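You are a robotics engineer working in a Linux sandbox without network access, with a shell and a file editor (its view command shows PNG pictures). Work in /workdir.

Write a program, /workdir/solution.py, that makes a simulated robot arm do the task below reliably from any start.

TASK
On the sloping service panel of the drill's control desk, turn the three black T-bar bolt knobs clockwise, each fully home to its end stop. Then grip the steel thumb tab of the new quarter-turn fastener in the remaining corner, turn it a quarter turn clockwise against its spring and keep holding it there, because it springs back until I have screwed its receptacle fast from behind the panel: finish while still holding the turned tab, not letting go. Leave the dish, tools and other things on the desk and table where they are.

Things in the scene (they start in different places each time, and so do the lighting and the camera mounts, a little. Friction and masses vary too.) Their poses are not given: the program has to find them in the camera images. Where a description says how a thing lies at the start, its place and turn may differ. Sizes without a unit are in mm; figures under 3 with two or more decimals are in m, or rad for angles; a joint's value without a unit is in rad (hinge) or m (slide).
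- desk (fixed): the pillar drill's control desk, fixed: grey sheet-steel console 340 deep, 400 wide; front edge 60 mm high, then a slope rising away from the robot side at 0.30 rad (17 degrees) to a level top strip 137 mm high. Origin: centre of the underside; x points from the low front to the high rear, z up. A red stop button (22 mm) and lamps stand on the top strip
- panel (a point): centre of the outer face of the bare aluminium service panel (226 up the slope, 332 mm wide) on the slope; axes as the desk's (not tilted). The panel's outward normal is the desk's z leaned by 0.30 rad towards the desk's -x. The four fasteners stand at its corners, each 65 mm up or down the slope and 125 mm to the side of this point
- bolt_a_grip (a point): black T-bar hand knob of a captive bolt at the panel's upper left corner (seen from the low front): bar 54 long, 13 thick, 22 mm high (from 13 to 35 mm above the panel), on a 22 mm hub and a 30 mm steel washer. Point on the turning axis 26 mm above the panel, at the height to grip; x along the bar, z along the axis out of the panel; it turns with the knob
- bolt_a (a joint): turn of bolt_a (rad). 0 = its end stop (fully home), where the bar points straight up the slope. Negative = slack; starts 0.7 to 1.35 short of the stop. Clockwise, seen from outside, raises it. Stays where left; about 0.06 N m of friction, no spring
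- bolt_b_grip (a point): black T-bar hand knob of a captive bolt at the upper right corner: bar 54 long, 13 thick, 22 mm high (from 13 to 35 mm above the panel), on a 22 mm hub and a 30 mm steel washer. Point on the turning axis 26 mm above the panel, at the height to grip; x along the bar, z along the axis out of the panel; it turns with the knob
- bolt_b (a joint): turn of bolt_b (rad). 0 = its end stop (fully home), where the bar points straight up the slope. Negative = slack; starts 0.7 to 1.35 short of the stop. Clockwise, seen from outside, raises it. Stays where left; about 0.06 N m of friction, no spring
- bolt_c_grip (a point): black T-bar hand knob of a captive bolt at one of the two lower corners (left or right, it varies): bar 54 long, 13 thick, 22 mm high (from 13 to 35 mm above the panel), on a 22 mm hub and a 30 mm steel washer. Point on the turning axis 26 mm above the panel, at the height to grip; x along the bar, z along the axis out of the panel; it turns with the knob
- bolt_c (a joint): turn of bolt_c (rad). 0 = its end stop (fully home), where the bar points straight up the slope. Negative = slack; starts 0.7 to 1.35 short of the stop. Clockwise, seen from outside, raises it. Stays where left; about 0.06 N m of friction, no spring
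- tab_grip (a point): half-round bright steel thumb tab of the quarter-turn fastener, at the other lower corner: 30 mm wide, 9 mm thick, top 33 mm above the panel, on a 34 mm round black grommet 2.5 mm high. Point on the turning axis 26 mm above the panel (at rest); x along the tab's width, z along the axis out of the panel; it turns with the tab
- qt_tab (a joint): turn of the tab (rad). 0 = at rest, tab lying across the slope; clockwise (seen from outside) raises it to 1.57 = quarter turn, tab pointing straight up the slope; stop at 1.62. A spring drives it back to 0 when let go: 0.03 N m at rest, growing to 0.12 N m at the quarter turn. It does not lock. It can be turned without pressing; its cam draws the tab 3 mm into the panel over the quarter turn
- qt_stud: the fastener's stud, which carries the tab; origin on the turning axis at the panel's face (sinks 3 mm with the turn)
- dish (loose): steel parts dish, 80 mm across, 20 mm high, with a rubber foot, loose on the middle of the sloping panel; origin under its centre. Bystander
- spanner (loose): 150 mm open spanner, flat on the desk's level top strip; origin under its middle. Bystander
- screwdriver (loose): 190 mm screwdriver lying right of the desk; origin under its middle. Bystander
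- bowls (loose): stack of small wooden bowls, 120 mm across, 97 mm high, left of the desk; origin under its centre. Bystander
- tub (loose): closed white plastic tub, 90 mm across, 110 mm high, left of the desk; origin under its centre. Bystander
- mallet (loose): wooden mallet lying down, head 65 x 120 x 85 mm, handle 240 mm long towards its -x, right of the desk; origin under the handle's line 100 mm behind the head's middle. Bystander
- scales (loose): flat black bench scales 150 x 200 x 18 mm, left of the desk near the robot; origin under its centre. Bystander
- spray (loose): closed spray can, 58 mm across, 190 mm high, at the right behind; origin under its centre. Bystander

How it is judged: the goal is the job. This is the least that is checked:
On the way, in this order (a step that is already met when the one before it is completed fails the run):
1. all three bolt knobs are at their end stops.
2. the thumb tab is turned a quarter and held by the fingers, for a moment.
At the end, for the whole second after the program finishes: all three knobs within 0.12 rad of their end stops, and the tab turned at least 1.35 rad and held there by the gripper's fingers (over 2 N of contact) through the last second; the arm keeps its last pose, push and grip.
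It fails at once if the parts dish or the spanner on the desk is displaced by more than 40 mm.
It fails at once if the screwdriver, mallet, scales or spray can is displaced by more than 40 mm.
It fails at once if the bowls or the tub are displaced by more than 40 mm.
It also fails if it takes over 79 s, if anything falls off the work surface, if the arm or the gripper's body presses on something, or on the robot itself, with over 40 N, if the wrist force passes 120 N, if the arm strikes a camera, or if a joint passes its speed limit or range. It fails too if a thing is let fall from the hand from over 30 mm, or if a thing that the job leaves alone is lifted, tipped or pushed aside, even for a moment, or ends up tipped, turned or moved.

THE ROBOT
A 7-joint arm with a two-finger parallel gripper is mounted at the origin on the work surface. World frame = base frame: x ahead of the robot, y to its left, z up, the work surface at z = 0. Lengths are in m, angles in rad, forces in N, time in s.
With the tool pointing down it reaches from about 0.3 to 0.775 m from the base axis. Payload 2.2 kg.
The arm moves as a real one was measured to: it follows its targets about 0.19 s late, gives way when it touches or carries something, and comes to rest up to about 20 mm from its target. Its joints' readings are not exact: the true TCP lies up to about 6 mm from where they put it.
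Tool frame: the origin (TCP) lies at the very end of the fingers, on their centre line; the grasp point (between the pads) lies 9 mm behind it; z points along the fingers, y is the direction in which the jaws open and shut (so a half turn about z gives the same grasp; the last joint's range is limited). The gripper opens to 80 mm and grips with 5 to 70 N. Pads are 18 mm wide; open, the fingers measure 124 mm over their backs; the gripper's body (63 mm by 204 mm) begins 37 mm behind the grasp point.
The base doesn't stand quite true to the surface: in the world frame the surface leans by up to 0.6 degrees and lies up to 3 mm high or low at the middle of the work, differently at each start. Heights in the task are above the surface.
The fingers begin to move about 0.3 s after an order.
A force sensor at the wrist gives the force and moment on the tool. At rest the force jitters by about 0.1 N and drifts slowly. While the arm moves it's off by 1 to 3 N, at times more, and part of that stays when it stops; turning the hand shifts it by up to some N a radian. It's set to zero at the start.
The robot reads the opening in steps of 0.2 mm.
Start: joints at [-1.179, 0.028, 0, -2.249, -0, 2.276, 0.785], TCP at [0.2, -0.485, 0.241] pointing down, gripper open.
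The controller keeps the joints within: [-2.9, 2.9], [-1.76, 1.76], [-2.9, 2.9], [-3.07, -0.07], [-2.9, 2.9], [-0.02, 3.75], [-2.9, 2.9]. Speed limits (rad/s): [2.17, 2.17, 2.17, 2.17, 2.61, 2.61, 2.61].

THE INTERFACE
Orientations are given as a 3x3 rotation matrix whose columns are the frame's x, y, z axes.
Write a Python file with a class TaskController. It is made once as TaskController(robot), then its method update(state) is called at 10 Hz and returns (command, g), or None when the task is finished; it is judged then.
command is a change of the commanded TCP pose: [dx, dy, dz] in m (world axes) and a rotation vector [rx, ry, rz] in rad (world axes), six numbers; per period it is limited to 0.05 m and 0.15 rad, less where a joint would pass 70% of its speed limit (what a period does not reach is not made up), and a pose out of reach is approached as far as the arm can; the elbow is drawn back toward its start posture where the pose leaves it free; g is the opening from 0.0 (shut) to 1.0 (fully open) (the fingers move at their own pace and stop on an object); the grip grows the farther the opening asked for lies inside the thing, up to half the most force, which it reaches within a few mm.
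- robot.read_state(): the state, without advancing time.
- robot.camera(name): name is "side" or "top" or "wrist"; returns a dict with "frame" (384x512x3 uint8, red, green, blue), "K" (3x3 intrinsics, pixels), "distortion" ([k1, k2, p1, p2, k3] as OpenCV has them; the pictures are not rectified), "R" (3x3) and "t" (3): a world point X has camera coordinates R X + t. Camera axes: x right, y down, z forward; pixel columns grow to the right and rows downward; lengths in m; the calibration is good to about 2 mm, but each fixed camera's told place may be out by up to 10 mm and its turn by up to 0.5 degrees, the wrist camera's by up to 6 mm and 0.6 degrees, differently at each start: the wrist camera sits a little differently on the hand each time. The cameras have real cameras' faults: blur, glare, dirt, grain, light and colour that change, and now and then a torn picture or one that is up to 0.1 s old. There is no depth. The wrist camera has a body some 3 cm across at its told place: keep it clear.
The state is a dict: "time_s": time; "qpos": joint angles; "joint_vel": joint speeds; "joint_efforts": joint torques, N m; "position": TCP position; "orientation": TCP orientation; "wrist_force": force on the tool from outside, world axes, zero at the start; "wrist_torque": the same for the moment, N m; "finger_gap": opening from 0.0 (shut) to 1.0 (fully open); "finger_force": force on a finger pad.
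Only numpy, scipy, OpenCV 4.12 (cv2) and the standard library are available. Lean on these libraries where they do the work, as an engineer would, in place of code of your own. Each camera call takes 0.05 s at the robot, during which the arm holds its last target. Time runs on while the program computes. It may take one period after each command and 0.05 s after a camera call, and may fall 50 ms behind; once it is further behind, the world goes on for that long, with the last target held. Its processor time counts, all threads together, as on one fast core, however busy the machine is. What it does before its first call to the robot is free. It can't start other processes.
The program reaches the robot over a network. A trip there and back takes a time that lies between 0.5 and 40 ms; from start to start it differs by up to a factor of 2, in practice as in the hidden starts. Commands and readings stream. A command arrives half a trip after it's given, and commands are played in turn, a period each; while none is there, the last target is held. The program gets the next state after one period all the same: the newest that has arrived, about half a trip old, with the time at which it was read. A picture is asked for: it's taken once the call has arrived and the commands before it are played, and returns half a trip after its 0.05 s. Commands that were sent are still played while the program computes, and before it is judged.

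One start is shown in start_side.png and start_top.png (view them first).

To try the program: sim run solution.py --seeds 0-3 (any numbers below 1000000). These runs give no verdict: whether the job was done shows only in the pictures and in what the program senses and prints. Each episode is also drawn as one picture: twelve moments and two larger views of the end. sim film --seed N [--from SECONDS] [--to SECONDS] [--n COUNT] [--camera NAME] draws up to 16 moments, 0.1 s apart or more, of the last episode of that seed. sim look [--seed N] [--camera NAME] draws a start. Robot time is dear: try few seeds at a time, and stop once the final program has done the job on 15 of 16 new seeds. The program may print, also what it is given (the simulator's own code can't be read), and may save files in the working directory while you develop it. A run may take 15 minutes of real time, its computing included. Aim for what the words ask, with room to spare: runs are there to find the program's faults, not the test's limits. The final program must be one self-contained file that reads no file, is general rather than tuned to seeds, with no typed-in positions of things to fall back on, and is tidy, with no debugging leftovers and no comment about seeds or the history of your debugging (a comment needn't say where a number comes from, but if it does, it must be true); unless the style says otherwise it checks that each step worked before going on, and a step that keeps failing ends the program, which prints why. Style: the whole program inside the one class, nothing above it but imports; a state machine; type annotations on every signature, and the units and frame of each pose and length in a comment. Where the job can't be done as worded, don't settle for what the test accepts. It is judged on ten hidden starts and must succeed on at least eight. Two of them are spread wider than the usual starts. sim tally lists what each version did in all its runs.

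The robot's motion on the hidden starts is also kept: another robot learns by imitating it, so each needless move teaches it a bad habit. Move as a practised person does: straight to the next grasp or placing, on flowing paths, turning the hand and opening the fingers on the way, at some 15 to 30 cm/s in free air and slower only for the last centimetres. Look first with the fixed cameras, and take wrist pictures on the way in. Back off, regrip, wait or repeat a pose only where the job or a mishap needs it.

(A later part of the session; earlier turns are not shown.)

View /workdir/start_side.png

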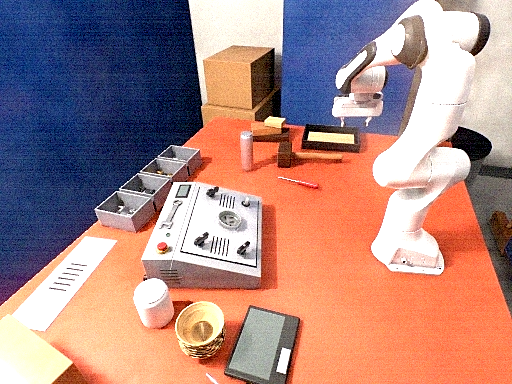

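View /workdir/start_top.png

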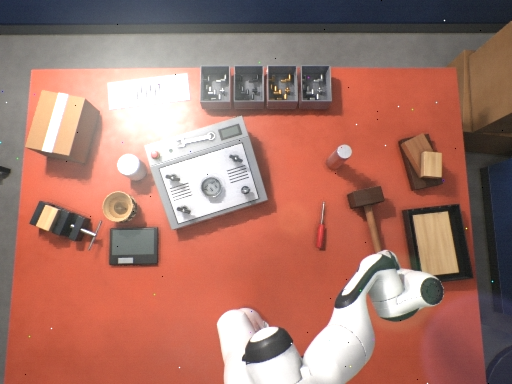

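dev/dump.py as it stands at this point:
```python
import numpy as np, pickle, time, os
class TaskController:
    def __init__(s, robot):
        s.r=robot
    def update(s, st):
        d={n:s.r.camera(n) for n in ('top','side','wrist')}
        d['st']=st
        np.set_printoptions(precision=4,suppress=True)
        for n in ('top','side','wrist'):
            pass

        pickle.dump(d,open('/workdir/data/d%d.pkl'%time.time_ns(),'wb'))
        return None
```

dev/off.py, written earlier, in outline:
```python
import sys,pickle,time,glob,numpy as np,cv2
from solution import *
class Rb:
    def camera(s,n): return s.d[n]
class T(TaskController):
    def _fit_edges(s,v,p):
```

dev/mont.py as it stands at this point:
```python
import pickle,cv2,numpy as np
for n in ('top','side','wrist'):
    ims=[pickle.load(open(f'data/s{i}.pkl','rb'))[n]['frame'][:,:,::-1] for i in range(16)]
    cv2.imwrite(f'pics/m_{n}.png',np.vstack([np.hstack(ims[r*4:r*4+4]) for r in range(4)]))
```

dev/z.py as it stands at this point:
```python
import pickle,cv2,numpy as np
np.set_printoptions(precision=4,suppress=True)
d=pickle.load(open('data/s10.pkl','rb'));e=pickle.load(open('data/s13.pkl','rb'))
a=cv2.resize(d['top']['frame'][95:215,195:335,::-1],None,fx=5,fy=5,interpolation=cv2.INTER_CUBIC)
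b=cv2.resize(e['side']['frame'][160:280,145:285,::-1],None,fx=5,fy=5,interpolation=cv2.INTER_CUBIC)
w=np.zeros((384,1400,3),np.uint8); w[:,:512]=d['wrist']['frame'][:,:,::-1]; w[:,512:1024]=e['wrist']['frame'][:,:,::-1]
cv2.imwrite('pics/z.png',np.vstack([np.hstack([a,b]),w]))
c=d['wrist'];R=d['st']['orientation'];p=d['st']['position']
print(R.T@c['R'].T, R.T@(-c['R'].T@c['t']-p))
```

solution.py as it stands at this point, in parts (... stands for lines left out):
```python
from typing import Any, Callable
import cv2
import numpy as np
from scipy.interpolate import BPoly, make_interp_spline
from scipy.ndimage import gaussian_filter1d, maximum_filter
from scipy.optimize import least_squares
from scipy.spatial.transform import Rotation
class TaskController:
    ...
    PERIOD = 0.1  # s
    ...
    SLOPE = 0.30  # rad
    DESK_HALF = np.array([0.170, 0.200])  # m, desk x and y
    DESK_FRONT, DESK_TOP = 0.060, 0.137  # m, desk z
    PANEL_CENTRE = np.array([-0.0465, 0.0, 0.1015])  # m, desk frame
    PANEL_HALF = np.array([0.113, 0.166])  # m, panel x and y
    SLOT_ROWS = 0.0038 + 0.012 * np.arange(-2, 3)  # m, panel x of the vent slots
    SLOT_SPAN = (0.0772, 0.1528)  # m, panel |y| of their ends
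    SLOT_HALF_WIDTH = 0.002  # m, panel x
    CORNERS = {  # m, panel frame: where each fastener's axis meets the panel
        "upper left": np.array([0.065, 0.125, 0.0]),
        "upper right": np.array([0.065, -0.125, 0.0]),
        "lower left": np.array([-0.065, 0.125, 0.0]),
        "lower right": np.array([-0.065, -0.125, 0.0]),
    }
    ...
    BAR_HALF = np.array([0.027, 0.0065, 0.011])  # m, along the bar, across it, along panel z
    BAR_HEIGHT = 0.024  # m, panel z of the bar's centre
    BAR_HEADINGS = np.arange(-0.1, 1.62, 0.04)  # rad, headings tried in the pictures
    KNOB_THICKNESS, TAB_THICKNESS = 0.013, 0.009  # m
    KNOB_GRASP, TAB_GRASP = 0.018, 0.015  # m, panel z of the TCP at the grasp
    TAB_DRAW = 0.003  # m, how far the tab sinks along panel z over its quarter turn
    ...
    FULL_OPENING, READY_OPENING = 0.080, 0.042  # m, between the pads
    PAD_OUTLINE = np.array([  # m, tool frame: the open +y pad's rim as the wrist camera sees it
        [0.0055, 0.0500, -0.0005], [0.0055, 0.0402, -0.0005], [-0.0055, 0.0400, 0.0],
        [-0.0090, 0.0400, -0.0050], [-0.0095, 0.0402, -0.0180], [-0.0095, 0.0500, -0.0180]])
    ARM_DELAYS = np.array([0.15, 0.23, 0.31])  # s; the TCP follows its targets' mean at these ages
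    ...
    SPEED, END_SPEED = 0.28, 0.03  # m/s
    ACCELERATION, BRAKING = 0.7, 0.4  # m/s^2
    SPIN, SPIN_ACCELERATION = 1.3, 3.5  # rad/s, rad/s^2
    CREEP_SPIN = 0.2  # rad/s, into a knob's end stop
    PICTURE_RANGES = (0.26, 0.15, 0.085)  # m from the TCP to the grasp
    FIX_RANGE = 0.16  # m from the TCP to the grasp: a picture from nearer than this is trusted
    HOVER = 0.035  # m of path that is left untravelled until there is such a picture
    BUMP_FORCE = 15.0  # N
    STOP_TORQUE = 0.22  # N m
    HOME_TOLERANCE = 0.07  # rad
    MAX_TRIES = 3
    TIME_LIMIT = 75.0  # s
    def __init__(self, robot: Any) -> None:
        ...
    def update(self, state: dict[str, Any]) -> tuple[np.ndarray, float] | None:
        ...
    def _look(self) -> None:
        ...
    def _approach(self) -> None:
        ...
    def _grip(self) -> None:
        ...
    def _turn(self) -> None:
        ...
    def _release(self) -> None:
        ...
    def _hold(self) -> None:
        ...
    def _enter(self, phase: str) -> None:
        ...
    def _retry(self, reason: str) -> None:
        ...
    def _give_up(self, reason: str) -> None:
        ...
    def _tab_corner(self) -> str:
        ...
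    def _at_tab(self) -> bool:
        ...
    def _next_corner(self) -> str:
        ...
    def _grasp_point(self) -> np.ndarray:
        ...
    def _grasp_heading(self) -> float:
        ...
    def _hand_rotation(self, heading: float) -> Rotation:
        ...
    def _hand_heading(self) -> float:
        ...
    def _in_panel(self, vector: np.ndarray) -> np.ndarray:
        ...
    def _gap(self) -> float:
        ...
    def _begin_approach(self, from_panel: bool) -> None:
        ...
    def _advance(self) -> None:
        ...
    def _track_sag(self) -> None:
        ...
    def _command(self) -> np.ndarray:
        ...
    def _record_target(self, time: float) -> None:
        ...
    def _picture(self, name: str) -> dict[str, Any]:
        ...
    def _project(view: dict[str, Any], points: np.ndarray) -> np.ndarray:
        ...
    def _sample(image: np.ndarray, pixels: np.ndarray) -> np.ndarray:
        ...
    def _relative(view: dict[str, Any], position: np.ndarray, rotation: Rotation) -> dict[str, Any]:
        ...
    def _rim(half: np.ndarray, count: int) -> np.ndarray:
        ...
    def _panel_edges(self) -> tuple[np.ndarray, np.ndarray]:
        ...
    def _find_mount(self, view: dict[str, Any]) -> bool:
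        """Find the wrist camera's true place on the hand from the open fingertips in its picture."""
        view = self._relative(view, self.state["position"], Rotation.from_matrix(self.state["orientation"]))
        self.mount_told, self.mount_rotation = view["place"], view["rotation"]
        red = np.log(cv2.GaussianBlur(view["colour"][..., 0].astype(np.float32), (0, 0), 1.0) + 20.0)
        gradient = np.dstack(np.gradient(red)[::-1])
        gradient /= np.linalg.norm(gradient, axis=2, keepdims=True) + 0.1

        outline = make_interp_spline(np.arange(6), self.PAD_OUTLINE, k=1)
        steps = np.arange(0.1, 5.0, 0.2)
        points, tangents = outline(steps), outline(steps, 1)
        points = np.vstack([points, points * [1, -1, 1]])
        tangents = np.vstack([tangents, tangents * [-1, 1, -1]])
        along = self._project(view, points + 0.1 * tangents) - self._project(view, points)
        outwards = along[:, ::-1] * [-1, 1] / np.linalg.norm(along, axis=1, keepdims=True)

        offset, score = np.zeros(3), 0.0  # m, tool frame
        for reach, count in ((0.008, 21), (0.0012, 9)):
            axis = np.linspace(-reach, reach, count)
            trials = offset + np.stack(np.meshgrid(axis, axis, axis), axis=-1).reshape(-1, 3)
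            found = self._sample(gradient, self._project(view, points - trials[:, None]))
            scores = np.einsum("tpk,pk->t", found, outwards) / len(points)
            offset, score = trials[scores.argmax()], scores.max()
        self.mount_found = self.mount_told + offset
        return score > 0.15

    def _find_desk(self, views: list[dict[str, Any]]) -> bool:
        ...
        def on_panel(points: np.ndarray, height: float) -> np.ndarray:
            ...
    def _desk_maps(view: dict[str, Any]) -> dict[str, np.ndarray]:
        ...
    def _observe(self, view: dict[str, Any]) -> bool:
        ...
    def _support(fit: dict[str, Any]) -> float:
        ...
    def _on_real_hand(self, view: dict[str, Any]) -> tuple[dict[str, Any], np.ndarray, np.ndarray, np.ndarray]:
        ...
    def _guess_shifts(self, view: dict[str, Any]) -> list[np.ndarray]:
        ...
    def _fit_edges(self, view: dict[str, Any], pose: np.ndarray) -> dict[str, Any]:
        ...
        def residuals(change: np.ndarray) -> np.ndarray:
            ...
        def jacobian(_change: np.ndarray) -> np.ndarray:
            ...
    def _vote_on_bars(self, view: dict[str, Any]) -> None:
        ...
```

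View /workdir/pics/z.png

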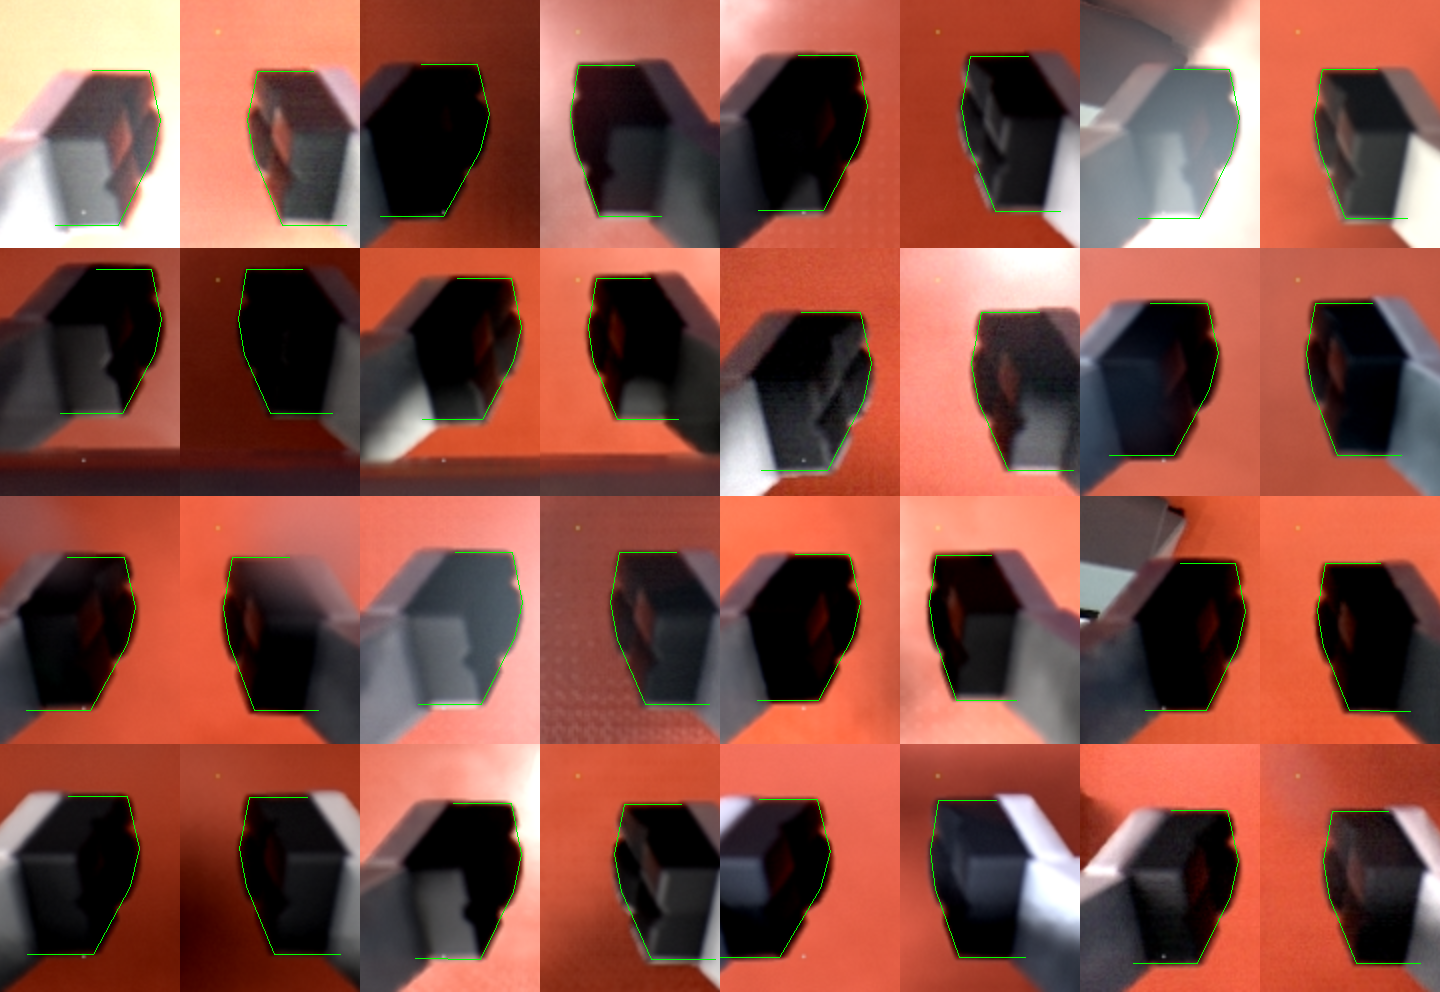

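```bash
cd /workdir; sim run dev/dump.py --seeds 16-47 | tail -1; cd data; i=16; for f in $(ls d1*.pkl); do mv $f s$i.pkl; i=$((i+1)); done; cd ..
python3 - <<'E'
s=open('solution.py').read()
s=s.replace('''        red = np.log(cv2.GaussianBlur(view["colour"][..., 0].astype(np.float32), (0, 0), 1.0) + 20.0)
''','''        red = cv2.GaussianBlur(view["colour"][..., 0].astype(np.float32), (0, 0), 1.0)
''').replace("keepdims=True) + 0.1\n","keepdims=True) + 12.0\n")
open('solution.py','w').write(s)
E
cat > dev/off2.py <<'E'
import sys;sys.path.insert(0,'dev')
from off import *
class T2(T):
    def _observe(s,v):
        if not hasattr(s,'p0'): s.p0=s.panel_position.copy();s.r0=s.panel_rotation
        return super()._observe(v)
ims=[];offs=[]
for i in range(48):
    r=Rb();r.d=pickle.load(open(f'data/s{i}.pkl','rb'));c=T2(r);c.state=r.d['st'];c.fl=[];c.vl=[];c.vs=[]
    vs=[c._picture('top'),c._picture('side')];ok=c._find_desk(vs);ok2=c._find_mount(c._picture('wrist'));offs.append((c.mount_found-c.mount_told)*1e3)
    print(i,ok,ok2,offs[-1],c.panel_position*1e3,(c.panel_position-getattr(c,'p0',0))*1e3,'%.2f'%c.panel_rotation.as_euler('ZYX')[0],c.fl and (max(c.fl[:4])[0],max(c.fl[4:])[0]),np.array(c.vl).tolist())
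    row=[]
    for v in vs:
        im=cv2.resize(v['colour'][:,:,::-1],None,fx=1.4,fy=1.4);uv=c._project(v,c.panel_position+c.panel_rotation.apply(np.c_[c._rim(c.PANEL_HALF,7),np.zeros(28)]))*1.4
        for u in uv: cv2.circle(im,tuple(np.rint(u).astype(int)),1,(0,255,0),-1)
        row.append(cv2.getRectSubPix(im,(160,140),tuple(map(float,uv.mean(0)))))
    cv2.putText(row[0],str(i)+c._tab_corner()[6],(2,14),0,.5,(255,0,0),2);ims.append(np.hstack(row))
print(np.mean(offs,0),np.std(offs,0))
cv2.imwrite('pics/z.png',np.vstack([np.hstack(ims[r*6:r*6+6]) for r in range(8)]))
E
python3 dev/off2.py
```

View /workdir/pics/z.png

```text
32 run
0 True True [ 1.6 -1.9  4. ] [508.9  59.9 100. ] [ -0.6 -10.8  -1.5] 0.22 (368, 359) [[0.13, 0.42], [0.08, 0.58]]
1 True True [1.9 4.3 2.1] [521.4 -56.3  98. ] [  7.6 -20.8  -3.5] 0.12 (254, 343) [[0.24, 0.03], [0.47, 0.14]]
2 True True [-1.6 -0.3  4. ] [616.4   4.5 100.1] [ 2.  -1.3 -1.4] 0.19 (400, 366) [[0.19, 0.71], [0.1, 0.66]]
3 True True [ 3.2 -0.5  0.8] [497.3 -99.9  99.4] [ 2.5 -5.9 -2.1] -0.25 (397, 375) [[0.11, 0.7], [0.05, 0.72]]
4 True True [-4.8 -1.1 -1.9] [624.9 -47.6  98.9] [ 6.1 -8.2 -2.6] -0.09 (330, 384) [[0.03, 0.65], [0.13, 0.64]]
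5 True True [-1.6  0.  -3.5] [609.  -16.1  97.9] [  5.2 -10.6  -3.6] 0.12 (401, 353) [[0.82, 0.25], [0.78, 0.11]]
6 True True [-1.1 -1.6  5.6] [561.5 -28.6 102.3] [ 1.7 -2.5  0.8] 0.26 (332, 365) [[0.18, 0.86], [0.06, 0.84]]
7 True True [-0.5  1.9  2.4] [606.4  87.7 102. ] [ 2.8 -0.4  0.5] 0.03 (402, 381) [[0.74, 0.14], [0.66, 0.01]]
8 True True [0.5 2.4 2.7] [561.6 -40.3 102.2] [ 2.8 -4.7  0.7] 0.13 (354, 393) [[0.3, 0.75], [0.2, 0.71]]
9 True True [-0.8 -2.4  2.7] [578.4  12.2 128.3] [-40.2  14.   26.8] 0.03 (243, 255) [[-0.0, 0.16], [0.03, 0.14]]
10 True True [ 3.2  4.  -1.6] [ 589.5 -107.1   98.6] [ 6.  -5.2 -2.9] 0.05 (373, 351) [[0.58, 0.08], [0.62, -0.02]]
11 True True [ 4.  -1.3 -0.5] [ 486.4 -112.7  100.3] [ 12.3 -10.1  -1.2] -0.15 (89, 377) [[0.59, -0.02]]
12 True True [-2.9  0.5  4.8] [512.2 167.9 100.3] [-3.1  0.8 -1.2] 0.30 (392, 364) [[0.71, 0.14], [0.79, 0.2]]
13 True True [-0.8 -2.7  4. ] [565.9  58.5 100.9] [-2.7 -5.2 -0.6] -0.08 (401, 380) [[0.77, 0.08], [0.76, -0.01]]
14 True True [-2.1  5.6  4.8] [575.4 177.5  99.5] [ 1.6 -3.1 -2. ] -0.09 (402, 379) [[0.66, 0.16], [0.7, 0.16]]
15 True True [ 1.6 -1.3  2.7] [527.  -51.  100.1] [ 3.5 -6.  -1.4] 0.00 (399, 360) [[0.39, 0.18], [0.52, 0.06]]
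16 True True [-4.5  1.6  4.8] [ 530.4 -156.2  100.6] [  7.4 -11.   -0.9] -0.43 (348, 372) [[0.58, 0.15], [0.62, 0.17]]
17 True True [ 2.4 -0.5  5.3] [607.3  67.5 100.9] [ 2.4 -3.6 -0.6] -0.24 (186, 377) [[0.55, 0.0]]
18 True True [2.1 1.3 4.6] [505.  -30.1 101.1] [ 1.5 -0.1 -0.4] 0.00 (402, 206) [[0.65, 0.16], [0.51, 0.2]]
19 True True [1.  3.5 1.4] [597.9  74.1  99.1] [-0.6  2.3 -2.4] -0.05 (403, 147) [[0.72, 0.17]]
20 True True [-1.1  0.   3.5] [574.1 -35.8 103.2] [0.  1.8 1.7] -0.15 (359, 392) [[0.09, 0.81], [0.13, 0.71]]
21 True True [-2.4  0.3  2.4] [496.6 -26.   99.3] [ -2.1 -12.3  -2.2] 0.06 (400, 366) [[0.19, 0.63], [0.09, 0.65]]
22 True True [-0.5 -0.3  6.9] [512.7 138.7 100.7] [-1.4  1.3 -0.8] -0.15 (401, 396) [[0.6, 0.2], [0.66, 0.07]]
23 True True [ 1.6 -0.5 -0.5] [563.3 -53.4  99.6] [ 3.9 -2.6 -1.9] -0.17 (392, 383) [[0.78, 0.12], [0.76, -0.01]]
24 True True [-5.6  4.5 -0.5] [605.  -83.8  99.3] [  6.1 -18.3  -2.2] 0.14 (396, 363) [[0.17, 0.8], [0.01, 0.66]]
25 True True [3.5 1.3 2.9] [538.6  -3.9  98.4] [ 7.7 -9.3 -3.1] 0.34 (273, 329) [[0.37, 0.12], [0.44, -0.01]]
26 True True [2.1 3.7 2.2] [ 584.8 -152.1   96.9] [ 6.3 -3.9 -4.6] -0.02 (388, 350) [[0.16, 0.44], [0.15, 0.58]]
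27 True True [-0.5 -3.2 -1.1] [539.1 -24.7 100.7] [-4.7 -1.1 -0.8] -0.46 (399, 356) [[0.71, 0.03], [0.68, -0.04]]
28 True True [-3.7 -3.7  1.3] [ 600.4 -101.3  100.9] [-3.4 -5.7 -0.6] 0.12 (395, 351) [[0.81, 0.1], [0.64, 0.02]]
29 True True [-2.7  2.9 -1.3] [596.5 177.5 101.4] [ 2.7 -2.  -0.1] 0.10 (402, 365) [[0.59, 0.15], [0.58, 0.06]]
30 True True [ 3.2 -0.3 -0.8] [566.7 -64.3  97.7] [-2.7 -0.  -3.8] 0.22 (396, 137) [[0.09, 0.55]]
31 True True [ 2.4 -0.5  4.3] [556.  -90.2  97.1] [ 7.1 -4.6 -4.4] 0.14 (398, 395) [[0.78, 0.13], [0.78, -0.02]]
32 True True [-1.6  0.8  3.7] [506.7 -19.2 101.6] [  3.1 -10.5   0.1] 0.07 (399, 357) [[0.25, 0.78], [0.15, 0.78]]
33 True True [-6.1  0.   0. ] [590.7 115.7  98.1] [ 5.8 -8.2 -3.4] 0.25 (299, 376) [[0.71, 0.09], [0.71, 0.04]]
34 True True [2.9 2.9 2.2] [574.3  30.8 100.8] [-1.6  6.2 -0.7] -0.31 (393, 272) [[0.25, 0.75], [0.1, 0.67]]
35 True True [ 2.9 -1.1 -2.4] [556.1   5.  101.6] [-1.9 -5.2  0.1] 0.46 (396, 327) [[0.34, 0.81], [0.1, 0.69]]
36 True True [-0.8 -1.9 -1.6] [559.7  12.6 101.5] [0.6 0.  0. ] 0.17 (396, 360) [[0.52, 0.12], [0.63, -0.02]]
37 True True [ 1.9 -0.8  3.2] [542.1  -9.9  98.9] [-1.5 -3.6 -2.6] -0.08 (404, 362) [[0.61, 0.09], [0.7, 0.02]]
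38 True True [ 1.1  1.9 -2.4] [622.9  17.7 100.7] [ 4.1 -1.7 -0.8] 0.13 (220, 358) [[0.03, 0.58], [0.11, 0.69]]
39 True True [-3.2 -2.4  1.3] [619.4 -37.3 100.8] [ 0.5 -1.7 -0.7] 0.11 (398, 381) [[0.07, 0.47], [0.05, 0.44]]
40 True True [ 0.3  4.  -3.2] [528.6  46.4  99.6] [ 5.  -0.5 -1.9] -0.04 (328, 383) [[0.26, 0.71], [0.2, 0.65]]
41 True True [-4.5  0.5  5.6] [499.4 141.2 102.7] [ 0.6 -2.4  1.2] 0.48 (400, 373) [[0.62, 0.17], [0.74, 0.06]]
42 True True [0.3 2.7 1.6] [633.9 -25.9 103.1] [ 0.1 -0.3  1.6] 0.13 (401, 386) [[0.19, 0.59], [0.08, 0.58]]
43 True True [-4.8  0.5  2.1] [ 555.3 -178.4  102.7] [ 1.4 -4.   1.2] -0.15 (339, 392) [[0.13, 0.77], [0.22, 0.7]]
44 True True [-0.8  4.   5.1] [541.3 -20.6  97.6] [ 2.8 -7.5 -3.9] -0.05 (401, 361) [[0.16, 0.8], [0.05, 0.72]]
45 True True [1.9 0.8 0. ] [562.8  34.  100.7] [-0.7  4.  -0.8] 0.03 (118, 356) [[0.5, 0.02]]
46 True True [-4.2  0.5  1.3] [574.5 -38.1  99.2] [ 2.3  0.  -2.3] 0.41 (384, 384) [[0.09, 0.72], [0.03, 0.57]]
47 True True [-2.9  1.3 -3. ] [604.8 127.3  98.9] [ 4.5 -9.9 -2.6] 0.29 (400, 364) [[0.75, 0.11], [0.7, -0.01]]
[-0.4  0.6  1.7] [2.7 2.2 2.7]
```

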